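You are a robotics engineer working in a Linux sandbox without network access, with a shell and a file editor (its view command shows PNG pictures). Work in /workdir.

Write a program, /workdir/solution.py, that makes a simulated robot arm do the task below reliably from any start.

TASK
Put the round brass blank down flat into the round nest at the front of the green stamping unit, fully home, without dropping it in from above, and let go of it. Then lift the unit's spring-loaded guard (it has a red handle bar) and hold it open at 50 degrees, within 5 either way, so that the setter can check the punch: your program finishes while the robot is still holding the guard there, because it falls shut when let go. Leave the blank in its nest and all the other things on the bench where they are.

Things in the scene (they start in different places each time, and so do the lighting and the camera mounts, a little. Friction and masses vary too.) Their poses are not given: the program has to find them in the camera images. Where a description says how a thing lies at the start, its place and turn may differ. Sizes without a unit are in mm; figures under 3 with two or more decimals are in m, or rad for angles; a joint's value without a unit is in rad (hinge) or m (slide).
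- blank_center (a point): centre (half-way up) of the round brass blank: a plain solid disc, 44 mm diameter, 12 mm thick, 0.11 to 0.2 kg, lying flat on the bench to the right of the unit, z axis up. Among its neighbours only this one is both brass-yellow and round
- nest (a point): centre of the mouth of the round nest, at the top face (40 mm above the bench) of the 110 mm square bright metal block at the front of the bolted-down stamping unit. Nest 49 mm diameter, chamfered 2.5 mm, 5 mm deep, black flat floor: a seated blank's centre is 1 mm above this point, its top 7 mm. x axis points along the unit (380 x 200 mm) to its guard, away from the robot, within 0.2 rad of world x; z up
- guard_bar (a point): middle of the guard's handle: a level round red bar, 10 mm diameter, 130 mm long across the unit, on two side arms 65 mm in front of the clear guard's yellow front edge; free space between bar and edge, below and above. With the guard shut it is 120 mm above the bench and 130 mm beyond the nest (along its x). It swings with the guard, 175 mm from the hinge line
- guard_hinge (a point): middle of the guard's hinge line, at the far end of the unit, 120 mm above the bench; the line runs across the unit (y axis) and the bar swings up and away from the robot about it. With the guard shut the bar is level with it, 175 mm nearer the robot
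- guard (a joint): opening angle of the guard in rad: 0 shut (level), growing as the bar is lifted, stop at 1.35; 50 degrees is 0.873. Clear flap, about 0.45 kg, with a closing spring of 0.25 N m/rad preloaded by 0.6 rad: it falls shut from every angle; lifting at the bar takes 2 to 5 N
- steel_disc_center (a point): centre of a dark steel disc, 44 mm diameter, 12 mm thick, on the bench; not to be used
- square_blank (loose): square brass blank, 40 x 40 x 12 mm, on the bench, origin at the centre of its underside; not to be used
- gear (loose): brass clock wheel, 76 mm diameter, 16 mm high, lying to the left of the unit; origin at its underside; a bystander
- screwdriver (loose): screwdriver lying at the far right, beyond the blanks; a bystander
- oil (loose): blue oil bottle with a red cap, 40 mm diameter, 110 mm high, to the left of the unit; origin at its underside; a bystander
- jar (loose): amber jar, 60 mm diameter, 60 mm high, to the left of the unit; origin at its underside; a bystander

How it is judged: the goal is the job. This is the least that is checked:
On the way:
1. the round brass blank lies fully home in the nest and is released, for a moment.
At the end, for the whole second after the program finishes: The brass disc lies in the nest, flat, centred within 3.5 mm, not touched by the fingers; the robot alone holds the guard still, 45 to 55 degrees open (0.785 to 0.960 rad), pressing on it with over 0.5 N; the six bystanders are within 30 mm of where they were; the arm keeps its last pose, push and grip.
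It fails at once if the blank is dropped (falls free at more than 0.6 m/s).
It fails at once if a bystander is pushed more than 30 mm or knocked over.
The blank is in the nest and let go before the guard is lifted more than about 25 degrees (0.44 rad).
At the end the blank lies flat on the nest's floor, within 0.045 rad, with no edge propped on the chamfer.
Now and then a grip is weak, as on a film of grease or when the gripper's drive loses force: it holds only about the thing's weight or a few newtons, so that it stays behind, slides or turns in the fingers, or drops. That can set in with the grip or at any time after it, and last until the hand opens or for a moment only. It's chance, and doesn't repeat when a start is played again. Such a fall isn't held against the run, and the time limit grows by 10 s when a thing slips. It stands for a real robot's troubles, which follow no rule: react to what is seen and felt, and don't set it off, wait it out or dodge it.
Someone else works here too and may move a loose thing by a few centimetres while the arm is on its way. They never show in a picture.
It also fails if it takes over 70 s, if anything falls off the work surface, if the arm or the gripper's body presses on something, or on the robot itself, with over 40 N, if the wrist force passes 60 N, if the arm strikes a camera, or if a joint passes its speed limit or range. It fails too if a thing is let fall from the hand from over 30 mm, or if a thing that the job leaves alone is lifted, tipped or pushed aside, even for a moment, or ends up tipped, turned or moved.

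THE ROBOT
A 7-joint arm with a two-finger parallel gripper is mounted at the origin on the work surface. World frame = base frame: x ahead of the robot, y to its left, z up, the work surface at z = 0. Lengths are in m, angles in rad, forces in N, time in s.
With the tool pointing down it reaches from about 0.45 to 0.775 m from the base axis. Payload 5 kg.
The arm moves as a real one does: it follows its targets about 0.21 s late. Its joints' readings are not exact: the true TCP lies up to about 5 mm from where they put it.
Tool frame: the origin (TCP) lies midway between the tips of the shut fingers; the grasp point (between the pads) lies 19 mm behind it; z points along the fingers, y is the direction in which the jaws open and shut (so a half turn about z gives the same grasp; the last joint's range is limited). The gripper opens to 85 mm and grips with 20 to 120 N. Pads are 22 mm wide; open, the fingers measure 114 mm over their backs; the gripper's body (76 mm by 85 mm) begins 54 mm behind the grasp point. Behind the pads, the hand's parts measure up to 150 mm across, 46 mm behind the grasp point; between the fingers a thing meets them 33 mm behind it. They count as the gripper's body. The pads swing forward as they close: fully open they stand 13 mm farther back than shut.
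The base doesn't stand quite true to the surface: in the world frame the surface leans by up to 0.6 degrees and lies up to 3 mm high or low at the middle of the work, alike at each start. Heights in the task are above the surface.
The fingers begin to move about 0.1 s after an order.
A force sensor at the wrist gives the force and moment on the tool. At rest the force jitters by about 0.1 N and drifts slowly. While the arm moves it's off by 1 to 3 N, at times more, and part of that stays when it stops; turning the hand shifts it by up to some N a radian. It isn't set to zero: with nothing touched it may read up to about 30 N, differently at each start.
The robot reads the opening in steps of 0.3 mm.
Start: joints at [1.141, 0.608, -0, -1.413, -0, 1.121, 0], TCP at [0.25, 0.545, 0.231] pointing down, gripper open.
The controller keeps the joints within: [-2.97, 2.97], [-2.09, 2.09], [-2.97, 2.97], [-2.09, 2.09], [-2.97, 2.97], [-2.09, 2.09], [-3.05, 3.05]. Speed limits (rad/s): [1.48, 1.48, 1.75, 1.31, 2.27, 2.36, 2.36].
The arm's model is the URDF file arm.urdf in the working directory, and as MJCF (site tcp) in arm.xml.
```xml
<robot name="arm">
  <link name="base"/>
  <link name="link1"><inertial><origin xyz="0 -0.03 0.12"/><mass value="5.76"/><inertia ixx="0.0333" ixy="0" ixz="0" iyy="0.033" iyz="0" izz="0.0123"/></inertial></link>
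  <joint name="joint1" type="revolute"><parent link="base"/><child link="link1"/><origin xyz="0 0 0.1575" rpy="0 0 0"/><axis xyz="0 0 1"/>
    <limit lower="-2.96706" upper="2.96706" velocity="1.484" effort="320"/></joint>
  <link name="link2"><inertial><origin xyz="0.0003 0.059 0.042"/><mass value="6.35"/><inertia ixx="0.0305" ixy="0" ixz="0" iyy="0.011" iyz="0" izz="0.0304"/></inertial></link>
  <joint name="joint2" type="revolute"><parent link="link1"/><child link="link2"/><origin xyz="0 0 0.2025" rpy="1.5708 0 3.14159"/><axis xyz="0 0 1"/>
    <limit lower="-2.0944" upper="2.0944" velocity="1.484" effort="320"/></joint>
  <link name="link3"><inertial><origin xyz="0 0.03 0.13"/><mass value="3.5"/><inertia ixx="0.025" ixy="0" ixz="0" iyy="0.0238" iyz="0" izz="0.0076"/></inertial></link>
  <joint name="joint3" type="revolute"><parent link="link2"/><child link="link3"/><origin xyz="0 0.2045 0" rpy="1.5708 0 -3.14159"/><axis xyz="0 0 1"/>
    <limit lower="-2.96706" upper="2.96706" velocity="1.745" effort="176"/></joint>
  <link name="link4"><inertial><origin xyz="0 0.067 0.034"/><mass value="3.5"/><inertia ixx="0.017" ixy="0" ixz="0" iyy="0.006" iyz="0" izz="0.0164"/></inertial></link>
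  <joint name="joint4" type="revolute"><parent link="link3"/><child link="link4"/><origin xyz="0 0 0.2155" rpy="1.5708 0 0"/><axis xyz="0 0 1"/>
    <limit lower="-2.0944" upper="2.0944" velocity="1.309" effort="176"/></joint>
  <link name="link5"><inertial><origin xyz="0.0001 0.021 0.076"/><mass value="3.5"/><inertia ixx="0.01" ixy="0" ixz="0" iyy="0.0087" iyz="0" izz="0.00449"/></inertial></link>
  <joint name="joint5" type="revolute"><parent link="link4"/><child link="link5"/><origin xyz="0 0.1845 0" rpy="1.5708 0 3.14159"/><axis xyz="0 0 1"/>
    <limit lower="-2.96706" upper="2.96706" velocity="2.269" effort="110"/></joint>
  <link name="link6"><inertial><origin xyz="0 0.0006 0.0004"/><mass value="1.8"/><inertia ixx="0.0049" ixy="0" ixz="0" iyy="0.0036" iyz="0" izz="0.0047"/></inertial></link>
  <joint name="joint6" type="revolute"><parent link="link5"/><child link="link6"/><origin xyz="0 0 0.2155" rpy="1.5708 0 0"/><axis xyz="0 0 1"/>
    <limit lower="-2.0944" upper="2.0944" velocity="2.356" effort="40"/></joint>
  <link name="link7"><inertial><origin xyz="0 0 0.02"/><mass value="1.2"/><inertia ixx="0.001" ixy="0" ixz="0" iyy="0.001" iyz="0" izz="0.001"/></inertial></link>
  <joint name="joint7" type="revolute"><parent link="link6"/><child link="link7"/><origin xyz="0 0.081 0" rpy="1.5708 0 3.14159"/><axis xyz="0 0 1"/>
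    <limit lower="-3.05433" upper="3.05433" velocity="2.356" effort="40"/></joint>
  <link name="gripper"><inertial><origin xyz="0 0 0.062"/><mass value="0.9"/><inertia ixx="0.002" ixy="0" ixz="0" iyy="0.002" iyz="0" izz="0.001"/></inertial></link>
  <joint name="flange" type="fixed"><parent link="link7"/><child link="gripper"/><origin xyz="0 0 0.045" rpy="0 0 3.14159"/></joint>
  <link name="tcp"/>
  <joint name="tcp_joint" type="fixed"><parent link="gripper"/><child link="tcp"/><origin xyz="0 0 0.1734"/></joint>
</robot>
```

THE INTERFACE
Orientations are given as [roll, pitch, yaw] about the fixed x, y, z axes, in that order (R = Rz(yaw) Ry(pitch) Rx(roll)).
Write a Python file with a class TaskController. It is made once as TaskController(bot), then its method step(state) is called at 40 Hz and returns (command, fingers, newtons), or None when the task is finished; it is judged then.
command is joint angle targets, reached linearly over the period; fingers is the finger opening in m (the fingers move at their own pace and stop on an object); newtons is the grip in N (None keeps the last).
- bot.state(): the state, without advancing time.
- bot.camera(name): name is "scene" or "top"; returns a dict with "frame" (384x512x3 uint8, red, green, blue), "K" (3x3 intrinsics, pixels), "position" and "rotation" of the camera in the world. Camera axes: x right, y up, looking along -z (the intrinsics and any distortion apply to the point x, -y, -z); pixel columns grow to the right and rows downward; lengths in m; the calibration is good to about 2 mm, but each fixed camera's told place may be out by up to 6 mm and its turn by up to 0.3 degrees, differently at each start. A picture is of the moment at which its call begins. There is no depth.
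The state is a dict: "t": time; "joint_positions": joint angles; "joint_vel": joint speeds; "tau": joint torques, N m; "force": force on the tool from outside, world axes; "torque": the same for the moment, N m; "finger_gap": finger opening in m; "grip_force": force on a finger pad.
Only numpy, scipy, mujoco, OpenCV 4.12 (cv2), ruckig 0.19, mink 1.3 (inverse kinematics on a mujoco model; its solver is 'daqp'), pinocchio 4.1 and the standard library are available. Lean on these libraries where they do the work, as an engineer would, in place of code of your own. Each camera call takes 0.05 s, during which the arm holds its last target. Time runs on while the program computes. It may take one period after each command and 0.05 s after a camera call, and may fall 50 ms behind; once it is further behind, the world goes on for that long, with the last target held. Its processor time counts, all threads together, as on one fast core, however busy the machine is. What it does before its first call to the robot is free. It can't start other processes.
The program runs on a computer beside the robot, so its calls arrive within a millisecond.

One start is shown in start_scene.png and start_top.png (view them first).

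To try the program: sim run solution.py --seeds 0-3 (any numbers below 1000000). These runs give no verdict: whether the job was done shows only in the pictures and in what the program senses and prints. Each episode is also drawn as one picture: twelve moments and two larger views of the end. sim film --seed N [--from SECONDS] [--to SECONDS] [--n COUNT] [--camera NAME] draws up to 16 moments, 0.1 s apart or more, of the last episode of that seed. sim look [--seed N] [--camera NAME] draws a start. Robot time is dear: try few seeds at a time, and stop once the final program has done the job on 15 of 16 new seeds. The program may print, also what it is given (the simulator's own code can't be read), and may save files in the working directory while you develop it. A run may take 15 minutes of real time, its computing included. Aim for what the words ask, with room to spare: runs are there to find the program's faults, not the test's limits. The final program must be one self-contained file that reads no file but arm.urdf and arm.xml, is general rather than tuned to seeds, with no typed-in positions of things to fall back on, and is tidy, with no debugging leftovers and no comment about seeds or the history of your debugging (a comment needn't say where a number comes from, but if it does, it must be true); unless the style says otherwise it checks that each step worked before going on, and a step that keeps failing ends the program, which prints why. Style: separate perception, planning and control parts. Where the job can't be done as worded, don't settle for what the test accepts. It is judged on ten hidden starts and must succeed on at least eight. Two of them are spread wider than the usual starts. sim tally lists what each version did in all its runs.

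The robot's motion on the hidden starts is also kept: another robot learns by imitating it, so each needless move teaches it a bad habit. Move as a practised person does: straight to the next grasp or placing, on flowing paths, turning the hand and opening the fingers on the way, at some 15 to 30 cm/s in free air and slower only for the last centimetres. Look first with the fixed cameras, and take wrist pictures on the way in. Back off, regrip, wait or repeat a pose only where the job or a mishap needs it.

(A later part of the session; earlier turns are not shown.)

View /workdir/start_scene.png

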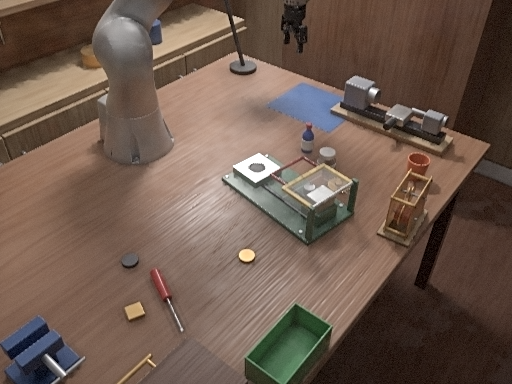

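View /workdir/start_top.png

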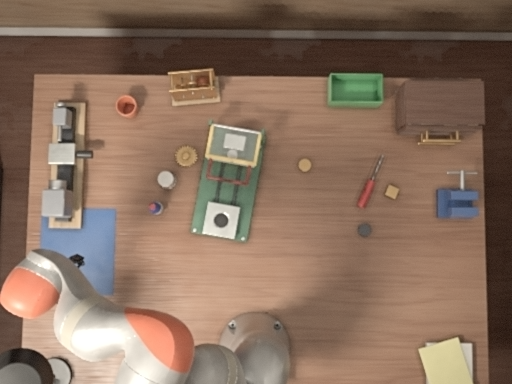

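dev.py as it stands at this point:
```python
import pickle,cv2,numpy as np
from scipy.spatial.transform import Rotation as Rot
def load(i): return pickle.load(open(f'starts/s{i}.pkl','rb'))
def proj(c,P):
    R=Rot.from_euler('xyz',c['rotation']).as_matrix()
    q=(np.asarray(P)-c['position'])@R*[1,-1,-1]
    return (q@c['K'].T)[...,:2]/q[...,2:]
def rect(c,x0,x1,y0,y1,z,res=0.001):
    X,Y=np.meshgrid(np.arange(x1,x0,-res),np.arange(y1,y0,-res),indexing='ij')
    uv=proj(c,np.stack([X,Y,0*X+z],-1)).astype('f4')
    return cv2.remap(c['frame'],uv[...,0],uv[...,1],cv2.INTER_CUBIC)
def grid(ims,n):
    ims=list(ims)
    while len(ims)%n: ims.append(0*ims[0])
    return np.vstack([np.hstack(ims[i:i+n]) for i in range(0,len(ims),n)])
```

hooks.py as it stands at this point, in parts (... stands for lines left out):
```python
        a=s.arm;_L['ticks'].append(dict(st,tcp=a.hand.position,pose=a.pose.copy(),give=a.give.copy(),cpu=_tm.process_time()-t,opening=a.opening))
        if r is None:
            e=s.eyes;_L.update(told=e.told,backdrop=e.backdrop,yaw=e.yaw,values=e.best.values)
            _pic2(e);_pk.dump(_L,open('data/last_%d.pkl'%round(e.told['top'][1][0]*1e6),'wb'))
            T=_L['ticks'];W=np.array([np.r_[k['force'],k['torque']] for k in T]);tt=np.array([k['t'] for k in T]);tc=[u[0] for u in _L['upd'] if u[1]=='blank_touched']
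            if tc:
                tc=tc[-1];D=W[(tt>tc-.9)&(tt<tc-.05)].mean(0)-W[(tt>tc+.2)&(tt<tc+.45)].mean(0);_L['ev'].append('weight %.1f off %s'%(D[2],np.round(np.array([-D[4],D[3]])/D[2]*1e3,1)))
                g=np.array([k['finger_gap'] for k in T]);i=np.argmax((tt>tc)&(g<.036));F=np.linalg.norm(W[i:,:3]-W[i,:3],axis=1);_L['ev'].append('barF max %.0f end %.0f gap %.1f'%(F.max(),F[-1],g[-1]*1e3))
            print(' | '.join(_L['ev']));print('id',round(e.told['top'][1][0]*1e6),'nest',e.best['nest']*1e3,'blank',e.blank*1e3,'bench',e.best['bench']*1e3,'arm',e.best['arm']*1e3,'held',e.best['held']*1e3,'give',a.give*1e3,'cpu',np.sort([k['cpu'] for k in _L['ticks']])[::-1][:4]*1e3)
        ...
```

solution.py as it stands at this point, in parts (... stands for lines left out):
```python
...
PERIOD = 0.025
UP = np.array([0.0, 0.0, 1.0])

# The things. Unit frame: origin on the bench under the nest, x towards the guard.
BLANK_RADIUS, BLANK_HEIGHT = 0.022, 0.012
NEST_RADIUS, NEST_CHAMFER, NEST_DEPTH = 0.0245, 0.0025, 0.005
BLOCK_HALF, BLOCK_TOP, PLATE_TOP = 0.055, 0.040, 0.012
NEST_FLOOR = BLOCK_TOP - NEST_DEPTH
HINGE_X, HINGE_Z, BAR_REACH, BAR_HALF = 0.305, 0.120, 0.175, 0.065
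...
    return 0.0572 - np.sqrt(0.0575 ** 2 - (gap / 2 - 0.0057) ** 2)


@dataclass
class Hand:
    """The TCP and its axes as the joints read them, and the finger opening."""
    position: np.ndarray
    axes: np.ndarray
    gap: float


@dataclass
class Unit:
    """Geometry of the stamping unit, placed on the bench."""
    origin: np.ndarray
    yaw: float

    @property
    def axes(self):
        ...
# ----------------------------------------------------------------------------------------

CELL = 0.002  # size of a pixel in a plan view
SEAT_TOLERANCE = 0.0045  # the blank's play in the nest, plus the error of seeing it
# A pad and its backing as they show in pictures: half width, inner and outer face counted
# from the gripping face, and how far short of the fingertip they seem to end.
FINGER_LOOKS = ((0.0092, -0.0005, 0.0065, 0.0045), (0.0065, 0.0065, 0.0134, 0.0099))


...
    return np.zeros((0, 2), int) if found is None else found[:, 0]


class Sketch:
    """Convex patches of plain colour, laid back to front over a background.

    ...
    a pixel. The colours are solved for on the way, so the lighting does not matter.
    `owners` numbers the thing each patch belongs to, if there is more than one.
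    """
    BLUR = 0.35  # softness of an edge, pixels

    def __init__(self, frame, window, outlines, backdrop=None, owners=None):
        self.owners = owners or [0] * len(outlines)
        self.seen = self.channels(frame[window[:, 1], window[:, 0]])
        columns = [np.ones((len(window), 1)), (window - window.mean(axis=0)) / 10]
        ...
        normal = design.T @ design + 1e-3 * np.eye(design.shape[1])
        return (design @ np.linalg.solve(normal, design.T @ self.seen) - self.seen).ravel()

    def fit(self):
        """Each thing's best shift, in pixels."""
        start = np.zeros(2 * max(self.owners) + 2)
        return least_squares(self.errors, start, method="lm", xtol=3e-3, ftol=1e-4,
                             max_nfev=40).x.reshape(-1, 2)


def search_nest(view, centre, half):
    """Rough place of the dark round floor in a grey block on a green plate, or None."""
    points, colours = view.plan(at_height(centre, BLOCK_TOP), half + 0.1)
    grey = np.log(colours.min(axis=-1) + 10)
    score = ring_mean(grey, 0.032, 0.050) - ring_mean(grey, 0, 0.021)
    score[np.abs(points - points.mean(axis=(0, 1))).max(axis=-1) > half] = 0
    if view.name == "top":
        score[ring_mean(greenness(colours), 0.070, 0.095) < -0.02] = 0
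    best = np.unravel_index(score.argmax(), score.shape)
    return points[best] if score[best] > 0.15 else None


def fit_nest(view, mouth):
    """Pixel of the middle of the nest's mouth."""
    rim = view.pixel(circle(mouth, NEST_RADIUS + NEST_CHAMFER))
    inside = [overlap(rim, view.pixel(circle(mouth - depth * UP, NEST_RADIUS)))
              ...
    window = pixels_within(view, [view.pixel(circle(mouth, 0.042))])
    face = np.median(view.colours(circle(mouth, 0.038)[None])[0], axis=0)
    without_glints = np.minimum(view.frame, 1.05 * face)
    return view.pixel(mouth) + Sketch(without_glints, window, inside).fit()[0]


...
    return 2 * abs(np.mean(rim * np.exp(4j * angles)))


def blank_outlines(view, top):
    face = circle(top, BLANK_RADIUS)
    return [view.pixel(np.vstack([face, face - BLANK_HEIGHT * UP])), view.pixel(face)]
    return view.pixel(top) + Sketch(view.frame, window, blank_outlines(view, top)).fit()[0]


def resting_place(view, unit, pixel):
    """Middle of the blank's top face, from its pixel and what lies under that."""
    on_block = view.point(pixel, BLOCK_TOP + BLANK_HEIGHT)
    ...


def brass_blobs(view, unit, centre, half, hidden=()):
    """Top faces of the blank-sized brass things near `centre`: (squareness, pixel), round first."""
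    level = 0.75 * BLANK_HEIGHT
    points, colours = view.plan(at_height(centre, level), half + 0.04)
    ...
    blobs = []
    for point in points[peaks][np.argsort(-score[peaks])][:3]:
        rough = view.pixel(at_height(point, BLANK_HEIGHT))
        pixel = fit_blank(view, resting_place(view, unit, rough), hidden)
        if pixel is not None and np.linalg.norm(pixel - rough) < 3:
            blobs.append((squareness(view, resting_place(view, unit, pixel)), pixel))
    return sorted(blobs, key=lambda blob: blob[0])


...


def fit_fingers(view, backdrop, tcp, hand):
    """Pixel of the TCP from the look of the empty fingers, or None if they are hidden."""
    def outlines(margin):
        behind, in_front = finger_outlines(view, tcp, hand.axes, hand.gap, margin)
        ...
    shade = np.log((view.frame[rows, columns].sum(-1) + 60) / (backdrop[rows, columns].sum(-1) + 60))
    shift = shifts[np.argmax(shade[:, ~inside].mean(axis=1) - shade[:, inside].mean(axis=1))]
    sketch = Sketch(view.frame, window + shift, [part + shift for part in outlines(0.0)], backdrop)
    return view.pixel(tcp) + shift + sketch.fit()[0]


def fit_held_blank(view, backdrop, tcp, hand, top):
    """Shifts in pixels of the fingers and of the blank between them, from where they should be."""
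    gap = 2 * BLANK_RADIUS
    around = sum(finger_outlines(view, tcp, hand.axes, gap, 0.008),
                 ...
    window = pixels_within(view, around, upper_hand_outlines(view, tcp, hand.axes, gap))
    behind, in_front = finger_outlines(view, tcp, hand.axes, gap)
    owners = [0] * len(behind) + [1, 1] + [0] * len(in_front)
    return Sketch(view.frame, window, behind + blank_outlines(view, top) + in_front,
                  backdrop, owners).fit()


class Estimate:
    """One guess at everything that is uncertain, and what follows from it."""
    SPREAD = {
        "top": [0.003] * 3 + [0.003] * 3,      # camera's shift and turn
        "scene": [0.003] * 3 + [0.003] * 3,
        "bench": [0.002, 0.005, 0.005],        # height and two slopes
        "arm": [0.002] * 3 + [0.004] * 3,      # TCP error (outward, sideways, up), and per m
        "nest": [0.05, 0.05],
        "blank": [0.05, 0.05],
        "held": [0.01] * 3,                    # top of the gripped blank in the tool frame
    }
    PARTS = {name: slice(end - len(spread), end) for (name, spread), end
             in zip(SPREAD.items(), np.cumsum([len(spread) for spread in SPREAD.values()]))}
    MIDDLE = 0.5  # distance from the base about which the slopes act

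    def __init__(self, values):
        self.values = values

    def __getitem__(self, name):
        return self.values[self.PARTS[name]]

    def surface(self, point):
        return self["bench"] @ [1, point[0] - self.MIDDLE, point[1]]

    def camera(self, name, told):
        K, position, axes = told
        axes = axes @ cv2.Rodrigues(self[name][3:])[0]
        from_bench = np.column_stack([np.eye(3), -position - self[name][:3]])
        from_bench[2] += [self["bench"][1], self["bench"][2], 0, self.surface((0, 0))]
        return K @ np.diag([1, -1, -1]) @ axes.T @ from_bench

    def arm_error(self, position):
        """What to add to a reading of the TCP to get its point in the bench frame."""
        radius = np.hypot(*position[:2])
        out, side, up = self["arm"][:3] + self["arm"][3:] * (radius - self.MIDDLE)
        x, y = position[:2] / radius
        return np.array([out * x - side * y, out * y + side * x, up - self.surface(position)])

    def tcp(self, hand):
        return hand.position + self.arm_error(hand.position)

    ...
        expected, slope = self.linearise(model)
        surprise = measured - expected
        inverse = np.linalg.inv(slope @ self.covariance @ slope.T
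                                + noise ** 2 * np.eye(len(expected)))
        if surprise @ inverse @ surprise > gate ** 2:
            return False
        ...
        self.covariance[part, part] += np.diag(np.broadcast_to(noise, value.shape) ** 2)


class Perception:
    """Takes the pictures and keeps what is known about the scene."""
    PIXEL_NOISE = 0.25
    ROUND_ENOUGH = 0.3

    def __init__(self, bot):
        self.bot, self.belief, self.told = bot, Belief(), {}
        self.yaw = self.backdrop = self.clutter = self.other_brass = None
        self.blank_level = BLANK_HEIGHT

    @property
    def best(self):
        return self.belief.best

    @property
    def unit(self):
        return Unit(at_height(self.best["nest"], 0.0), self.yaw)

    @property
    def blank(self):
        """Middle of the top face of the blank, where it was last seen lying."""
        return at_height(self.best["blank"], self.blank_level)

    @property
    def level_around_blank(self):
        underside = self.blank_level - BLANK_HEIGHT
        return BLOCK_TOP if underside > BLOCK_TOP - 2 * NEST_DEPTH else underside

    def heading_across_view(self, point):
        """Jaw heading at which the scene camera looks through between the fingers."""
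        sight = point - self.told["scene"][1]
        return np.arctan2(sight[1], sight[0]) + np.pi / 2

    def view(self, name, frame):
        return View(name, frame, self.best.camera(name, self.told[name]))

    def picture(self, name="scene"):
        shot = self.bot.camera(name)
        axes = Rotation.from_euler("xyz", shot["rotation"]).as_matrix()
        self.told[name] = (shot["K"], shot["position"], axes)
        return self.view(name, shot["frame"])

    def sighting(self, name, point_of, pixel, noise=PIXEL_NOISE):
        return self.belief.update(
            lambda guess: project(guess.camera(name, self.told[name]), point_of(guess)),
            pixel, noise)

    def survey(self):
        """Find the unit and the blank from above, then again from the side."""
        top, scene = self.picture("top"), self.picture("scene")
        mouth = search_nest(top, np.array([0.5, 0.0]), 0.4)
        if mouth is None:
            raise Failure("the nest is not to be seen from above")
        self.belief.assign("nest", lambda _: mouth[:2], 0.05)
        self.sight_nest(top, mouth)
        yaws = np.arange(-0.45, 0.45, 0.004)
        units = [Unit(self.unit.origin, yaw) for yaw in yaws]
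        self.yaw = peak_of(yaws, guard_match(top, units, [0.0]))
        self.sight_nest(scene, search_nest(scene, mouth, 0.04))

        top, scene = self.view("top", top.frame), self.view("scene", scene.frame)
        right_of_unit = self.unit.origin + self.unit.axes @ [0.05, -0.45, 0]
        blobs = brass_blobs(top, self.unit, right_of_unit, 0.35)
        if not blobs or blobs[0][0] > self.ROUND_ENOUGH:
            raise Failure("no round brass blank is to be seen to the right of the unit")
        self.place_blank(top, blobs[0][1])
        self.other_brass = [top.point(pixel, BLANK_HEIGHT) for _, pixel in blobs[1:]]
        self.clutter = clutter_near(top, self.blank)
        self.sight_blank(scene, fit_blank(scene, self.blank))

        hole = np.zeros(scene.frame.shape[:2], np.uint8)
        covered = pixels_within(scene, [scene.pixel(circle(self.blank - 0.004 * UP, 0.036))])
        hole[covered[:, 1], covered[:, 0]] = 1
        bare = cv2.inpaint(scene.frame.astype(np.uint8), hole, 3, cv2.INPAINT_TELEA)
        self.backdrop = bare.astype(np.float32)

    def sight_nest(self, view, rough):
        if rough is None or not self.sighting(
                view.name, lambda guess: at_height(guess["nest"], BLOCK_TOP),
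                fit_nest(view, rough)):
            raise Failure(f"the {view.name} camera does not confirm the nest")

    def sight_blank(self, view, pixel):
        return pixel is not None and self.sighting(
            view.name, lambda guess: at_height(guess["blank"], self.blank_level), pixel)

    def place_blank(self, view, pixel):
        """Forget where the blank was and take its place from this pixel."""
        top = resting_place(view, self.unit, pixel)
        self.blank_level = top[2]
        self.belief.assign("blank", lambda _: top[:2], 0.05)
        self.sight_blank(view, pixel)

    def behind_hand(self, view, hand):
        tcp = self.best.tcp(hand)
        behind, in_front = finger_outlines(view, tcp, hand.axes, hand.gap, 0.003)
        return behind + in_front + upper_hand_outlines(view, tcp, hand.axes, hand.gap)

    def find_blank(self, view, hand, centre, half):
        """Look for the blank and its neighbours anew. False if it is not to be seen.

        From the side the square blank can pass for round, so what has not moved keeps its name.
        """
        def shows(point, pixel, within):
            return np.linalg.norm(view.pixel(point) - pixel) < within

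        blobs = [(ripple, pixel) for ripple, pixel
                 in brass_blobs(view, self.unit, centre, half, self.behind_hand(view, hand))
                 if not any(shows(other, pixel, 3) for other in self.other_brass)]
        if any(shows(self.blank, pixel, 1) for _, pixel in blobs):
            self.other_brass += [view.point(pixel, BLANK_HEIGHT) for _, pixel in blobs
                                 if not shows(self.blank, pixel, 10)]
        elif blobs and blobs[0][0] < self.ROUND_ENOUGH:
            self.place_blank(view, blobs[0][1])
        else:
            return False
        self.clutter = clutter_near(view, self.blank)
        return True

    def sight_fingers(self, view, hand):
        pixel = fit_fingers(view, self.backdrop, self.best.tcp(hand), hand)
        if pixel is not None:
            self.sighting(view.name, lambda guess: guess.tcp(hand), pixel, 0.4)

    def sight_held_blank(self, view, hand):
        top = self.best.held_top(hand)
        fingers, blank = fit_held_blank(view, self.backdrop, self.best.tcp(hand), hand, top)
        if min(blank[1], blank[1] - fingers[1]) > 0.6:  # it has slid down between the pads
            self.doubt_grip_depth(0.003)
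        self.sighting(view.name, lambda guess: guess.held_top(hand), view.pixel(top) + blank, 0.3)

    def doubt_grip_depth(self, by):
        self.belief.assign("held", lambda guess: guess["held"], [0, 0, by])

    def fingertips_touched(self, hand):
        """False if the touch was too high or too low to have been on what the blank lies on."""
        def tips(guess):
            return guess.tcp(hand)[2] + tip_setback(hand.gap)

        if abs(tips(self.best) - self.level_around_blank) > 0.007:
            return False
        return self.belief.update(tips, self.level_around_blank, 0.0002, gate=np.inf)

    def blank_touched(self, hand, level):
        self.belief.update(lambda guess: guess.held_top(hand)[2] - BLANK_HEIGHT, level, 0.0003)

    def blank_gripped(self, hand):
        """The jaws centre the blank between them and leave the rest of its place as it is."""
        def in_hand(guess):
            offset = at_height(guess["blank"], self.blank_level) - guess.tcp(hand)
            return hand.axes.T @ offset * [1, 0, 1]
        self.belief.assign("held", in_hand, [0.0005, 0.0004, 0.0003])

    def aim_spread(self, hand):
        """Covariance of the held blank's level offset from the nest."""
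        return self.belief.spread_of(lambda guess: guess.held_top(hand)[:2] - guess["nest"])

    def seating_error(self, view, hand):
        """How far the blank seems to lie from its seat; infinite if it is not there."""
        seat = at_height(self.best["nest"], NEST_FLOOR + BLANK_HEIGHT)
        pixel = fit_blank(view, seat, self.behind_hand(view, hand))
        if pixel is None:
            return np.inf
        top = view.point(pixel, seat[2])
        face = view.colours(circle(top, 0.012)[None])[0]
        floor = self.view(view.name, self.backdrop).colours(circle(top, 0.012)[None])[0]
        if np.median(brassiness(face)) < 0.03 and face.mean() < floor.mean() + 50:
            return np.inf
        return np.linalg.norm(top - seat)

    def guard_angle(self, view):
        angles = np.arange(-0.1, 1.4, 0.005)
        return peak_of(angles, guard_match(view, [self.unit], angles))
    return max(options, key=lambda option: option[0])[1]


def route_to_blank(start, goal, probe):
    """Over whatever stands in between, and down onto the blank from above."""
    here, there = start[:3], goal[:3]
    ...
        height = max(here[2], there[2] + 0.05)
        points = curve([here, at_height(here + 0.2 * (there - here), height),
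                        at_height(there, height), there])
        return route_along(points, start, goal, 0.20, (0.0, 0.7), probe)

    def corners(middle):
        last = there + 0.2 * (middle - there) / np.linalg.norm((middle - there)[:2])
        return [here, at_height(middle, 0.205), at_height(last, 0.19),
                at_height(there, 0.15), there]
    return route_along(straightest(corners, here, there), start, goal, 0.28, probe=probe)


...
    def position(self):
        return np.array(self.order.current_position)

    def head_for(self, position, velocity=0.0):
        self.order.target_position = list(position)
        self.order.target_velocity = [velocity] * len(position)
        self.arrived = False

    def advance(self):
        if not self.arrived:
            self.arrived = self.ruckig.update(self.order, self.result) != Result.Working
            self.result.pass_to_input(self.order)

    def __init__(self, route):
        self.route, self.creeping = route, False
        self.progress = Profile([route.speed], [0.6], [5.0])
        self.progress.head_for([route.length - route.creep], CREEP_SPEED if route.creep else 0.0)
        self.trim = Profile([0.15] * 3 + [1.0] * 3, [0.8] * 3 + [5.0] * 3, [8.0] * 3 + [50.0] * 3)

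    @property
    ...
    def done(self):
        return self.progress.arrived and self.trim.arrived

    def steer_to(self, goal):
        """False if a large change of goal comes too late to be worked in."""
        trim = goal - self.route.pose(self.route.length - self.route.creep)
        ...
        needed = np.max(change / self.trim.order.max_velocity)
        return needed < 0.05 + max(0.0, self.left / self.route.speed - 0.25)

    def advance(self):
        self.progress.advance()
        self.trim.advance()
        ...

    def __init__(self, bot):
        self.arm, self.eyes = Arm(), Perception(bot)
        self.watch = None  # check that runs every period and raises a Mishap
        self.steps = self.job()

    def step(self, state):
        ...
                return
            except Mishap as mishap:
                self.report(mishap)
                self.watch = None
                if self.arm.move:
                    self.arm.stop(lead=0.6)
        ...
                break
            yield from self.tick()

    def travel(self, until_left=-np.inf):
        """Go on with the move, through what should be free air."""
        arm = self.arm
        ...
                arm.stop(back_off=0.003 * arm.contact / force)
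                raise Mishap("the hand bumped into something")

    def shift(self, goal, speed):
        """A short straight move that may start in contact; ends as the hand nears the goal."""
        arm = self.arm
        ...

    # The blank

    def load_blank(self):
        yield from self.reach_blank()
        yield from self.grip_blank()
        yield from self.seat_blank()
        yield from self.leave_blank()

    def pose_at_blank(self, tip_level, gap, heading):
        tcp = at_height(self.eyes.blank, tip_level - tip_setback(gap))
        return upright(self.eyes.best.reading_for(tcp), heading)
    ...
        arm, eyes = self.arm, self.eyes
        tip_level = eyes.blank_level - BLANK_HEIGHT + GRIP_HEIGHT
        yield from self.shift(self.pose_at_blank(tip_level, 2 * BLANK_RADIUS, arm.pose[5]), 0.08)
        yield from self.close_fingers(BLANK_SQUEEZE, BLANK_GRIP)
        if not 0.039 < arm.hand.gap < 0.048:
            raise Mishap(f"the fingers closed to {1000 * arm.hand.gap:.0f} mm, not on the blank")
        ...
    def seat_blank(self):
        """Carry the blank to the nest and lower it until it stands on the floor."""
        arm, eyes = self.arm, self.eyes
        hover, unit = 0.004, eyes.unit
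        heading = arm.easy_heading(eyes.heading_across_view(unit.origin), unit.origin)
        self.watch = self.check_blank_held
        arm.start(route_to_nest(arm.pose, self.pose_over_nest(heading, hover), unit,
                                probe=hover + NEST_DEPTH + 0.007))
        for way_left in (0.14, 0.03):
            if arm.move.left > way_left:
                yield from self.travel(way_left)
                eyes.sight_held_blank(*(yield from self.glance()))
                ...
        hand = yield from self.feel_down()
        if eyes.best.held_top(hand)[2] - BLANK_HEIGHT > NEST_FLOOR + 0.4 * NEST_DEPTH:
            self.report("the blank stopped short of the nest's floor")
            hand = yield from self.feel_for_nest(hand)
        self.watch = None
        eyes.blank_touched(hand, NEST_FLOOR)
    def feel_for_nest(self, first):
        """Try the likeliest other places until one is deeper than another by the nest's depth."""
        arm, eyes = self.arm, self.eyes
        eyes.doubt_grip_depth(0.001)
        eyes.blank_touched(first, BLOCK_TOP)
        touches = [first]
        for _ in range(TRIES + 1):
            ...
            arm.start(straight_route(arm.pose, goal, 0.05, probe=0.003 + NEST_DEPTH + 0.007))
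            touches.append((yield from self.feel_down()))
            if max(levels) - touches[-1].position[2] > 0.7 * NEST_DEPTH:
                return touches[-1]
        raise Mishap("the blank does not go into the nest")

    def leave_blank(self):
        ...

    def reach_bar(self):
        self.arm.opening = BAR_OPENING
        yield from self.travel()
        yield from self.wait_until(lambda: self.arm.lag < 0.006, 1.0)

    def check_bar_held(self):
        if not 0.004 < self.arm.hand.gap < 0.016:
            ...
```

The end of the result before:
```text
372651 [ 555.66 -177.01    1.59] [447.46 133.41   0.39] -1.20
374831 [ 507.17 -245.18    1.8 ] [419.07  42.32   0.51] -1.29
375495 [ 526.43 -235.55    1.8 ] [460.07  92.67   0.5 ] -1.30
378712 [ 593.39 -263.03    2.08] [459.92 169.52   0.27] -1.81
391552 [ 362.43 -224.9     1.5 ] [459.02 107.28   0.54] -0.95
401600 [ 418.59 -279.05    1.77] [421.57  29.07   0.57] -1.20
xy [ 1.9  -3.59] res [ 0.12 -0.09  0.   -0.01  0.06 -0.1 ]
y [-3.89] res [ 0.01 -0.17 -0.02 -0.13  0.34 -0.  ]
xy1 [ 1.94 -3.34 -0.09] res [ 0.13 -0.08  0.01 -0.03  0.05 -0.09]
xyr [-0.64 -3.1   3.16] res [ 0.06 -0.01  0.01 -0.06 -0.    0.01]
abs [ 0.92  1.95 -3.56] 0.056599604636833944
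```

```bash
cd /workdir; cat > cal.py <<'E'

class TaskController(TaskController):
    def job(s):
        s.eyes.survey();a=s.arm;u=s.eyes.unit;a.opening=.066
        pts=[(u.origin+u.axes@[0,-.079,0],.012,u.yaw),((.42,-.13),0,None),((.30,-.33),0,None),((.50,-.55),0,None),((.66,-.40),0,None),((.74,-.15),0,None)]
        for p,z,h in pts:
            p=at_height(p,z+.005-tip_setback(.066));h=a.easy_heading(np.radians(45) if h is None else h,p)
            if z==0: p[:2]*=max(1,.43/np.hypot(*p[:2]))
            a.start(route_to_blank(a.pose,upright(p,h),.012));hd=yield from s.feel_down();q=hd.position
            print(q*1e3,'tips %.2f'%((q[2]+tip_setback(hd.gap))*1e3),'minus plane %.2f'%((q[2]+tip_setback(hd.gap)-.00092-.00195*(q[0]-.5)+.00356*q[1])*1e3))
            yield from s.shift(upright(at_height(a.pose,.07),h),.2)
E
python - <<'E'
from dev import *
cv2.imwrite('/tmp/n.png',grid([cv2.circle(cv2.circle(cv2.circle(cv2.circle(cv2.circle(rect(load(i)['top'][0],.25,.85,-.7,.3,0,.002)[...,::-1].copy(),(215,215),22,(255,0,0)),(315,275),22,(255,0,0)),(425,175),22,(255,0,0)),(350,95),22,(255,0,0)),(225,55),22,(255,0,0)) for i in (5,13,15,8)],2))
E
```

View /tmp/n.png

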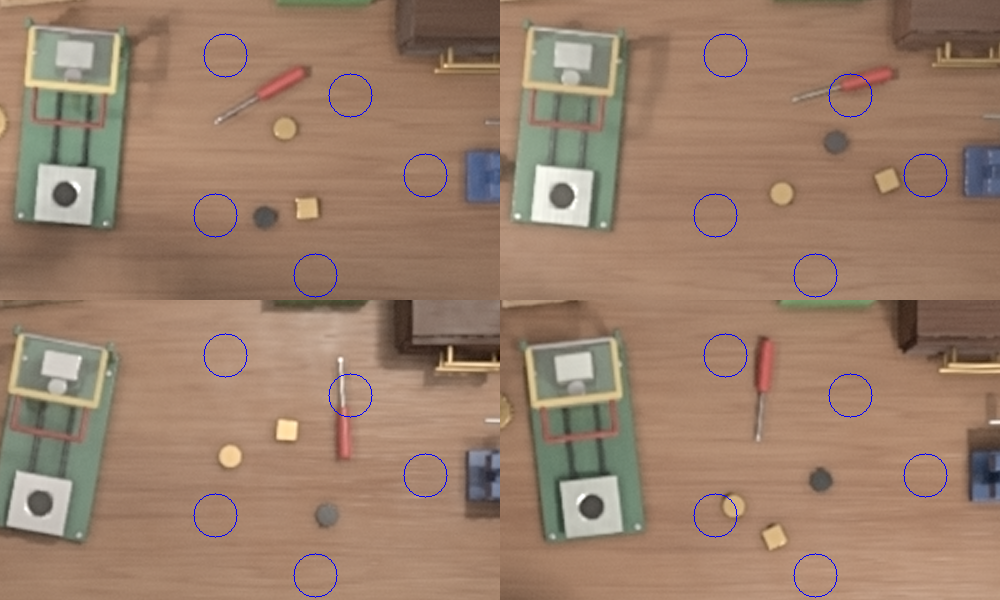

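```bash
cd /workdir; sed -i 's/,\.012,u\.yaw/,.017,u.yaw/; s/upright(p,h),\.012)/upright(p,h),.017)/' cal.py; cat solution.py cal.py > cal_run.py; sim run cal_run.py --seeds 5
```

```text
seed 5: ran (24.93 s, 0.11 s of it while the program computed)
  peaks (forces smoothed over 0.04 s; joint_speed as a share of its limit): {'wrist_N': 30.94, 'joint_speed': 0.69}
  printed:
    [452.4367352   88.00627194   8.79598015] tips 15.40 minus plane 14.89
    [ 420.00158701 -130.0102769    -5.54157923] tips 1.07 minus plane -0.16
    [ 300.00194179 -329.99742457   -4.62238816] tips 1.98 minus plane 0.28
    [ 499.9621539  -549.96671424   -3.04156149] tips 3.57 minus plane 0.69
    [ 659.97737114 -400.01818214   -3.61199558] tips 3.00 minus plane 0.34
    [ 740.00684201 -150.01210475   -4.63606514] tips 1.97 minus plane 0.05
seed 5 drawn, picture: /workdir/pics/film_38_5.png
1 run
```

```bash
cd /workdir; python - <<'E'
import numpy as np
P=np.array([[555.66,-177.01,1.59],[447.46,133.41,.39],[507.17,-245.18,1.8],[419.07,42.32,.51],[526.43,-235.55,1.8],[460.07,92.67,.5],[593.39,-263.03,2.08],[459.92,169.52,.27],[362.43,-224.9,1.5],[459.02,107.28,.54],[418.59,-279.05,1.77],[421.57,29.07,.57],[420,-130,1.07],[300,-330,1.98],[500,-550,3.57],[660,-400,3.0],[740,-150,1.97]])
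A=np.c_[np.ones(len(P)),P[:,:2]];c=np.linalg.lstsq(A,P[:,2],rcond=None)[0];print(c,(P[:,2]-A@c).round(2))
E
python - <<'E'
s=open('solution.py').read()
def rep(a,b):
    global s
    assert s.count(a)==1,(s.count(a),a); s=s.replace(a,b)
def between(a,b,new):
    global s
    i=s.index(a);j=s.index(b,i) if b else len(s);s=s[:i]+new+s[j:]
rep("0.055, 0.040, 0.012","0.055, 0.040, 0.015")
rep('''# The things. Unit''','''# The bench's surface in the arm's readings, z = SURFACE @ [x, y, 1], calibrated by touch.
SURFACE = np.array([0.0018, -0.0042, 0.0])

# The things. Unit''')
rep("((0.0092, -0.0005, 0.0065, 0.0045), (0.0065, 0.0065, 0.0134, 0.0099))","((0.0092, -0.0005, 0.0065, 0.0030), (0.0065, 0.0065, 0.0134, 0.0084))")
rep("SEAT_TOLERANCE = 0.0045","SEAT_TOLERANCE = 0.006")
between("    SPREAD = {","    def tcp(self, hand)",'''    SPREAD = {
        "top": [0.003] * 3 + [0.003] * 3,  # a camera's shift and turn
        "scene": [0.003] * 3 + [0.003] * 3,
        "arm": [0.002, 0.002, 0.0004],     # error of the TCP: outward, sideways, up
        "arm_slope": [0.004, 0.004],       # growth of the first two with reach
        "nest": [0.05, 0.05],
        "blank": [0.05, 0.05],
        "held": [0.01] * 3,                # top of the gripped blank in the tool frame
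    }
    PARTS = {name: slice(end - len(spread), end) for (name, spread), end
             in zip(SPREAD.items(), np.cumsum([len(spread) for spread in SPREAD.values()]))}

    def __init__(self, values):
        self.values = values

    def __getitem__(self, name):
        return self.values[self.PARTS[name]]

    def camera(self, name, told):
        K, position, axes = told
        axes = axes @ cv2.Rodrigues(self[name][3:])[0]
        from_bench = np.column_stack([np.eye(3), -position - self[name][:3]])
        from_bench[2, [0, 1, 3]] += SURFACE
        return K @ np.diag([1, -1, -1]) @ axes.T @ from_bench

    def arm_error(self, position):
        """What to add to a reading of the TCP to get its point in the bench frame."""
        radius = np.hypot(*position[:2])
        out, side = self["arm"][:2] + self["arm_slope"] * (radius - 0.5)
        x, y = position[:2] / radius
        return np.array([out * x - side * y, out * y + side * x,
                         self["arm"][2] - SURFACE @ [position[0], position[1], 1]])

''')
between("    def fit(self):","def search_nest",'''    def fit(self):
        """Each thing's best shift, and how far that may be out, in pixels."""
        start = np.zeros(2 * max(self.owners) + 2)
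        best = least_squares(self.errors, start, method="lm", xtol=3e-3, ftol=1e-4, max_nfev=40)
        covariance = np.linalg.inv(best.jac.T @ best.jac + 1e-6 * np.eye(len(start)))
        doubt = self.KINSHIP * best.fun.std() * np.sqrt(np.diag(covariance))
        return best.x.reshape(-1, 2), np.hypot(doubt, self.LEAST_DOUBT).reshape(-1, 2)

    def locate(self, pixel):
        """Sighting of the one thing in the sketch, which was drawn at `pixel`."""
        shifts, doubts = self.fit()
        return Sighting(pixel + shifts[0], doubts[0])


''')
rep("    BLUR = 0.35  # softness of an edge, pixels\n","    BLUR = 0.35  # softness of an edge, pixels\n    KINSHIP = 4.0  # neighbouring pixels err alike, so they tell less than their number says\n    LEAST_DOUBT = 0.18\n")
rep('''class Sketch:''','''@dataclass
class Sighting:
    pixel: np.ndarray
    doubt: np.ndarray


class Sketch:''')
rep('"""Pixel of the middle of the nest\'s mouth."""','"""Sighting of the middle of the nest\'s mouth."""')
rep("view.pixel(mouth) + Sketch(without_glints, window, inside).fit()[0]","Sketch(without_glints, window, inside).locate(view.pixel(mouth))")
between("def blank_outlines","def resting_place",'''def blank_outlines(view, top, height=BLANK_HEIGHT):
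    face = circle(top, BLANK_RADIUS)
    return [view.pixel(np.vstack([face, face - height * UP])), view.pixel(face)]


def fit_blank(view, top, hidden=(), height=BLANK_HEIGHT):
    """Sighting of the middle of the free blank's top face, or None if it is hidden."""
    window = pixels_within(view, [view.pixel(circle(top - 0.003 * UP, 0.038))], hidden)
    if len(window) < 60:
        return None
    return Sketch(view.frame, window, blank_outlines(view, top, height)).locate(view.pixel(top))


''')
rep('''"""Top faces of the blank-sized brass things near `centre`: (squareness, pixel), round first."""''','''"""(squareness, sighting) of the blank-sized brass things near `centre`, roundest first."""''')
rep('''        pixel = fit_blank(view, resting_place(view, unit, rough), hidden)
        if pixel is not None and np.linalg.norm(pixel - rough) < 3:
            blobs.append((squareness(view, resting_place(view, unit, pixel)), pixel))
''','''        seen = fit_blank(view, resting_place(view, unit, rough), hidden)
        if seen and np.linalg.norm(seen.pixel - rough) < 3:
            blobs.append((squareness(view, resting_place(view, unit, seen.pixel)), seen))
''')
rep('"""Pixel of the TCP from','"""Sighting of the TCP from')
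rep("return view.pixel(tcp) + shift + sketch.fit()[0]","return sketch.locate(view.pixel(tcp) + shift)")
rep('''"""Shifts in pixels of the fingers and of the blank between them, from where they should be."""''','''"""Sightings of the TCP and of the top face of the blank between the fingers."""''')
rep('''    return Sketch(view.frame, window, behind + blank_outlines(view, top) + in_front,
                  backdrop, owners).fit()
''','''    shifts, doubts = Sketch(view.frame, window, behind + blank_outlines(view, top) + in_front,
                            backdrop, owners).fit()
    return [Sighting(*seen) for seen in zip(view.pixel([tcp, top]) + shifts, doubts)]
''')
rep("+ noise ** 2 * np.eye(len(expected)))","+ np.diag(np.atleast_1d(noise) ** 2))")
between("class Perception:","    def guard_angle",'''class Perception:
    """Takes the pictures and keeps what is known about the scene."""
    ROUND_ENOUGH = 0.3

    def __init__(self, bot):
        self.bot, self.belief, self.told = bot, Belief(), {}
        self.yaw = self.backdrop = self.clutter = self.other_brass = None
        self.blank_level = BLANK_HEIGHT

    @property
    def best(self):
        return self.belief.best

    @property
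    def unit(self):
        return Unit(at_height(self.best["nest"], 0.0), self.yaw)

    @property
    def blank(self):
        """Middle of the top face of the blank, where it was last seen lying."""
        return at_height(self.best["blank"], self.blank_level)

    @property
    def level_around_blank(self):
        underside = self.blank_level - BLANK_HEIGHT
        return BLOCK_TOP if underside > BLOCK_TOP - 2 * NEST_DEPTH else underside

    def heading_across_view(self, point):
        """Jaw heading at which the scene camera looks through between the fingers."""
        sight = point - self.told["scene"][1]
        return np.arctan2(sight[1], sight[0]) + np.pi / 2

    def view(self, name, frame):
        return View(name, frame, self.best.camera(name, self.told[name]))

    def picture(self, name="scene"):
        shot = self.bot.camera(name)
        axes = Rotation.from_euler("xyz", shot["rotation"]).as_matrix()
        self.told[name] = (shot["K"], shot["position"], axes)
        return self.view(name, shot["frame"])

    def take_in(self, view, point_of, seen):
        """Update the belief with the sighting of a point. False if there is none or it is absurd."""
        def pixel(guess):
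            return project(guess.camera(view.name, self.told[view.name]), point_of(guess))
        return seen is not None and self.belief.update(pixel, seen.pixel, seen.doubt)

    def survey(self):
        """Find the unit and the blank from above, then again from the side."""
        top, scene = self.picture("top"), self.picture("scene")
        mouth = search_nest(top, np.array([0.5, 0.0]), 0.4)
        if mouth is None:
            raise Failure("the nest is not to be seen from above")
        self.belief.assign("nest", lambda _: mouth[:2], 0.05)
        self.sight_nest(top, mouth)
        yaws = np.arange(-0.45, 0.45, 0.004)
        units = [Unit(self.unit.origin, yaw) for yaw in yaws]
        self.yaw = peak_of(yaws, guard_match(top, units, [0.0]))
        self.sight_nest(scene, search_nest(scene, mouth, 0.04))

        top, scene = self.view("top", top.frame), self.view("scene", scene.frame)
        right_of_unit = self.unit.origin + self.unit.axes @ [0.05, -0.48, 0]
        blobs = brass_blobs(top, self.unit, right_of_unit, 0.38)
        if not blobs or blobs[0][0] > self.ROUND_ENOUGH:
            raise Failure("no round brass blank is to be seen to the right of the unit")
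        self.place_blank(top, blobs[0][1])
        self.other_brass = [top.point(seen.pixel, BLANK_HEIGHT) for _, seen in blobs[1:]]
        self.clutter = clutter_near(top, self.blank)
        self.sight_blank(scene, fit_blank(scene, self.blank))

        # What the scene camera will see behind the hand: this picture, less the blank.
        hole = np.zeros(scene.size, np.uint8)
        covered = pixels_within(scene, [scene.pixel(circle(self.blank - 0.004 * UP, 0.036))])
        hole[covered[:, 1], covered[:, 0]] = 1
        bare = cv2.inpaint(scene.frame.astype(np.uint8), hole, 3, cv2.INPAINT_TELEA)
        self.backdrop = bare.astype(np.float32)

    def sight_nest(self, view, rough):
        if rough is None or not self.take_in(
                view, lambda guess: at_height(guess["nest"], BLOCK_TOP), fit_nest(view, rough)):
            raise Failure(f"the {view.name} camera does not confirm the nest")

    def sight_blank(self, view, seen):
        self.take_in(view, lambda guess: at_height(guess["blank"], self.blank_level), seen)

    def place_blank(self, view, seen):
        """Forget where the blank was and take its place from this sighting."""
        top = resting_place(view, self.unit, seen.pixel)
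        self.blank_level = top[2]
        self.belief.assign("blank", lambda _: top[:2], 0.05)
        self.sight_blank(view, seen)

    def behind_hand(self, view, hand):
        tcp = self.best.tcp(hand)
        return sum(finger_outlines(view, tcp, hand.axes, hand.gap, 0.003),
                   upper_hand_outlines(view, tcp, hand.axes, hand.gap))

    def find_blank(self, view, hand, centre, half):
        """Look for the blank and its neighbours anew. False if it is not to be seen.

        From the side the square blank can pass for round, so what has not moved keeps its name.
        """
        def shows(point, seen, within):
            return np.linalg.norm(view.pixel(point) - seen.pixel) < within

        blobs = [(ripple, seen) for ripple, seen
                 in brass_blobs(view, self.unit, centre, half, self.behind_hand(view, hand))
                 if not any(shows(other, seen, 3) for other in self.other_brass)]
        if any(shows(self.blank, seen, 1) for _, seen in blobs):
            self.other_brass += [view.point(seen.pixel, BLANK_HEIGHT) for _, seen in blobs
                                 if not shows(self.blank, seen, 10)]
        elif blobs and blobs[0][0] < self.ROUND_ENOUGH:
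            self.place_blank(view, blobs[0][1])
        else:
            return False
        self.clutter = clutter_near(view, self.blank)
        return True

    def sight_fingers(self, view, hand):
        self.take_in(view, lambda guess: guess.tcp(hand),
                     fit_fingers(view, self.backdrop, self.best.tcp(hand), hand))

    def sight_held_blank(self, view, hand):
        tcp, top = self.best.tcp(hand), self.best.held_top(hand)
        fingers, blank = fit_held_blank(view, self.backdrop, tcp, hand, top)
        sag = (blank.pixel - view.pixel(top))[1]
        if min(sag, sag - (fingers.pixel - view.pixel(tcp))[1]) > 0.2 + 1.5 * blank.doubt[1]:
            self.doubt_height("held", 0.003)  # it has slid down between the pads
        self.take_in(view, lambda guess: guess.tcp(hand), fingers)
        self.take_in(view, lambda guess: guess.held_top(hand), blank)

    def doubt_height(self, name, by):
        self.belief.assign(name, lambda guess: guess[name], [0, 0, by])

    def fingertips_touched(self, hand):
        """False if the touch was too high or too low to have been beside the blank."""
        self.doubt_height("arm", 0.002)
        return self.belief.update(lambda guess: guess.tcp(hand)[2] + tip_setback(hand.gap),
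                                  self.level_around_blank, 0.0002, gate=3.0)

    def blank_touched(self, hand, level):
        self.doubt_height("held", 0.002)
        self.belief.update(lambda guess: guess.held_top(hand)[2] - BLANK_HEIGHT, level, 0.0003)

    def blank_gripped(self, hand):
        """The jaws centre the blank between them and leave the rest of its place as it is."""
        def in_hand(guess):
            offset = at_height(guess["blank"], self.blank_level) - guess.tcp(hand)
            return hand.axes.T @ offset * [1, 0, 1]
        self.belief.assign("held", in_hand, [0.0006, 0.0004, 0.0003])

    def aim_spread(self, hand):
        """Covariance of the held blank's level offset from the nest."""
        return self.belief.spread_of(lambda guess: guess.held_top(hand)[:2] - guess["nest"])

    def seating_error(self, view, hand):
        """How far the blank seems to lie from its seat; infinite if it is not there."""
        seat = at_height(self.best["nest"], NEST_FLOOR + BLANK_HEIGHT)
        seen = fit_blank(view, seat, self.behind_hand(view, hand), BLANK_HEIGHT - NEST_CHAMFER)
        if seen is None:
            return np.inf
        top = view.point(seen.pixel, seat[2])
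        face = view.colours(circle(top, 0.012)[None])
        if np.median(brassiness(face)) < 0.025 and np.median(face[..., 1]) < 245:
            return np.inf
        return np.linalg.norm(top - seat)

''')
rep("Profile([route.speed], [0.6], [5.0])","Profile([route.speed], [0.45], [4.0])")
rep("Profile([0.15] * 3 + [1.0] * 3, [0.8] * 3 + [5.0] * 3, [8.0] * 3 + [50.0] * 3)","Profile([0.2] * 3 + [1.0] * 3, [1.0] * 3 + [5.0] * 3, [12.0] * 3 + [50.0] * 3)")
between("    def steer_to(self, goal):","    def advance(self):\n        self.progress.advance()",'''    def trim_for(self, goal):
        return goal - self.route.pose(self.route.length - self.route.creep)

    def steer_to(self, goal):
        self.trim.head_for(self.trim_for(goal))

    def can_steer_to(self, goal):
        """Whether all but a harmless rest of the change would be made before the end."""
        change = np.abs(self.trim_for(goal) - self.trim.position) - ([0.008] * 3 + [0.1] * 3)
        needed = np.max(change / self.trim.order.max_velocity)
        return needed < 0 or needed + 0.3 < self.progress.time_left

''')
rep('''    def head_for(self, position''','''    @property
    def time_left(self):
        return self.result.trajectory.duration - self.result.time

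    def head_for(self, position''')
rep("def route_to_blank(start, goal, probe):","def route_to_blank(start, goal):")
rep("0.20, (0.0, 0.7), probe)","0.20, (0.0, 0.7))")
rep("0.28, probe=probe)","0.28)")
between("    def pose_at_blank(","        yield from self.close_fingers(BLANK_SQ",'''    def grasp_pose(self, heading):
        """Pose at which the fingers, once closed, grip the upper half of the blank."""
        blank = self.eyes.blank
        tcp = blank + (GRIP_HEIGHT - BLANK_HEIGHT - tip_setback(2 * BLANK_RADIUS)) * UP
        return upright(self.eyes.best.reading_for(tcp), heading)

    def reach_blank(self):
        """Go to the blank, keeping an eye on it, its neighbours and the fingers on the way."""
        arm, eyes = self.arm, self.eyes
        wanted = arm.easy_heading(eyes.heading_across_view(eyes.blank), eyes.blank)
        heading = grasp_heading(wanted, eyes.blank, eyes.clutter, eyes.unit)
        arm.opening = BLANK_OPENING
        arm.start(route_to_blank(arm.pose, self.grasp_pose(heading)))
        stay_above, in_sight = np.zeros(6), True
        for way_left in (0.30, 0.20, 0.14, 0.08, 0.025):
            if arm.move.left < way_left - 0.015:
                continue
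            yield from self.travel(way_left)
            view, hand = yield from self.glance()
            in_sight = eyes.find_blank(view, hand, eyes.blank, 0.08)
            if finger_room([heading], eyes.blank, eyes.clutter, eyes.unit)[0] < 0.003:
                heading = grasp_heading(heading, eyes.blank, eyes.clutter, eyes.unit)
            if way_left < 0.15:
                eyes.sight_fingers(view, hand)
            if not arm.move.can_steer_to(self.grasp_pose(heading) + stay_above):
                stay_above[2] = 0.02
            arm.move.steer_to(self.grasp_pose(heading) + stay_above)
        if not in_sight:
            raise Mishap("the blank is no longer where it was")
        yield from self.travel()
        if stay_above.any():
            arm.start(straight_route(arm.pose, self.grasp_pose(heading), 0.1))
            yield from self.travel()
        yield from self.travel_out(0.005)

    def feel_beside_blank(self):
        """Touch down with the open fingers, in case the height is not what it should be."""
        arm = self.arm
        arm.start(straight_route(arm.pose, arm.pose - [0, 0, 0.001, 0, 0, 0], 0.02, probe=0.016))
        hand = yield from self.feel_down()
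        if not self.eyes.fingertips_touched(hand):
            raise Mishap("the fingers came down on something")
        yield from self.shift(self.grasp_pose(arm.pose[5]), 0.08)

    def grip_blank(self):
        arm, eyes = self.arm, self.eyes
''')
rep('''    def load_blank(self):
        yield from self.reach_blank()
''','''    def load_blank(self):
        yield from self.reach_blank()
        self.picks += 1
        if self.picks > 2:
            yield from self.feel_beside_blank()
''')
rep("        self.steps = self.job()","        self.picks = 0\n        self.steps = self.job()")
between("    def travel(self, until_left","    def shift(",'''    def check_no_bump(self):
        arm = self.arm
        force = np.linalg.norm(arm.contact)
        if force > BUMP_FORCE:
            arm.stop(back_off=0.003 * arm.contact / force)
            raise Mishap("the hand bumped into something")

    def travel(self, until_left=-np.inf):
        """Go on with the move, through what should be free air."""
        while not self.arm.move.done and self.arm.move.left > until_left:
            yield from self.tick()
            self.check_no_bump()

    def arrive(self):
        """Finish the move and let the hand all but catch up."""
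        yield from self.travel()
        while self.arm.lag > 0.005 and not self.arm.still:
            yield from self.tick()
            self.check_no_bump()

''')
rep('''        yield from self.travel()
        if stay_above.any():
            arm.start(straight_route(arm.pose, self.grasp_pose(heading), 0.1))
            yield from self.travel()
        yield from self.travel_out(0.005)
''','''        if stay_above.any():
            yield from self.travel()
            arm.start(straight_route(arm.pose, self.grasp_pose(heading), 0.1))
        yield from self.arrive()
''')
rep('''        yield from self.travel()
        yield from self.wait_until(lambda: self.arm.lag < 0.006, 1.0)
''','''        yield from self.arrive()
''')
rep("for way_left in (0.14, 0.03):\n            if arm.move.left > way_left:","for way_left in (0.20, 0.13, 0.035):\n            if arm.move.left > way_left:")
rep("hover, unit = 0.004, eyes.unit","hover, unit = 0.003, eyes.unit")
rep("        eyes.doubt_grip_depth(0.001)\n","")
rep("        self.watch = None\n        eyes.blank_touched(hand, NEST_FLOOR)\n","        self.watch = None\n")
rep("            hand = yield from self.feel_for_nest(hand)","            yield from self.feel_for_nest(hand)")
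rep("                return touches[-1]\n","                return\n")
open('solution.py','w').write(s)
E
cat > hooks.py <<'E'

# ---- development hooks ----
import pickle as _pk, time as _tm, sys as _sys
np.set_printoptions(precision=1,suppress=True,linewidth=200)
_L={'ticks':[],'pics':[],'upd':[],'ev':[],'touch':[]};_C=[None]
def _t(): return _C[0].arm.state['t']
_up=Belief.update
def _up2(s,model,meas,noise,gate=5.):
    n=_sys._getframe(1).f_code.co_name
    if n=='take_in': n=_sys._getframe(2).f_code.co_name
    e=np.atleast_1d(model(s.best));r=meas-e;ok=_up(s,model,meas,noise,gate)
    _L['upd'].append((_t(),n,r,ok,s.best.values.copy()))
    if len(r)==1 or np.abs(r).max()>.02: _L['ev'].append('%.1f %s %s~%.2f%s'%(_t(),n.replace('sight_','')[:4],','.join('%.2f'%x for x in r*(1e3 if len(r)==1 else 1)),np.max(noise),'' if ok else ' REJ'))
    return ok
Belief.update=_up2
_dh=Perception.doubt_height
def _dh2(s,n,b): _L['ev'].append('DOUBT '+n);_dh(s,n,b)
Perception.doubt_height=_dh2
_pic=Perception.picture
def _pic2(s,name='scene'):
    v=_pic(s,name);_L['pics'].append((_t(),name,v.frame.astype('u1'),_C[0].arm.hand,s.best.values.copy()));return v
Perception.picture=_pic2
_se=Perception.seating_error
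def _se2(s,v,h):
    e=_se(s,v,h);seat=at_height(s.best['nest'],.047);p=fit_blank(v,seat,(),.0095).pixel;_L['ev'].append('SEAT %.1f %s'%(e*1e3,(v.point(p,.047)-seat)[:2]*1e3));return e
Perception.seating_error=_se2
_Base=TaskController
class TaskController(_Base):
    def __init__(s,bot): super().__init__(bot);_C[0]=s
    def feel_down(s):
        h=yield from super().feel_down();_L['touch'].append(_t());b=s.eyes.best
        _L['ev'].append('TOUCH %.1f above floor %.2f off %s'%(_t(),(b.held_top(h)[2]-.047)*1e3,(b.held_top(h)[:2]-b['nest'])*1e3));return h
    def step(s,st):
        t=_tm.process_time()
        try: r=super().step(st)
        except Exception:
            import traceback;traceback.print_exc();r=None
        a=s.arm;_L['ticks'].append(dict(st,tcp=a.hand.position,pose=a.pose.copy(),give=a.give.copy(),cpu=_tm.process_time()-t,opening=a.opening))
        if r is None:
            e=s.eyes;_L.update(told=e.told,backdrop=e.backdrop,yaw=e.yaw,values=e.best.values)
            _pic2(e);_pk.dump(_L,open('data/last_%d.pkl'%round(e.told['top'][1][0]*1e6),'wb'))
            T=_L['ticks'];W=np.array([np.r_[k['force'],k['torque']] for k in T]);tt=np.array([k['t'] for k in T])
            if _L['touch']:
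                tc=_L['touch'][-1];D=W[(tt>tc-.9)&(tt<tc-.05)].mean(0)-W[(tt>tc+.25)&(tt<tc+.5)].mean(0);_L['ev'].append('weight %.1f off %s'%(D[2],np.round(np.array([-D[4],D[3]])/D[2]*1e3,1)))
                g=np.array([k['finger_gap'] for k in T]);i=np.argmax((tt>tc)&(g<.036));F=np.linalg.norm(W[i:,:3]-W[i,:3],axis=1);_L['ev'].append('barF close %s max %.0f end %.0f gap %.1f kin %.1f'%(W[min(i+12,len(W)-1),:3]-W[i,:3],F.max(),F[-1],g[-1]*1e3,np.degrees(s.carried_angle())))
            print(' | '.join(_L['ev']));print('id',round(e.told['top'][1][0]*1e6),'nest',e.best['nest']*1e3,'blank',e.blank*1e3,'arm',e.best['arm']*1e3,'held',e.best['held']*1e3,'cpu',np.sort([k['cpu'] for k in T])[::-1][:4]*1e3)
        return r
E
mkdir -p old; mv data/last_* old/
```

```text
[-0.06146554  0.00192228 -0.00418784] [-0.16  0.15 -0.14 -0.06 -0.14  0.07 -0.1   0.16 -0.08  0.17 -0.14 -0.06
 -0.22  0.08  0.37  0.12 -0.02]
```

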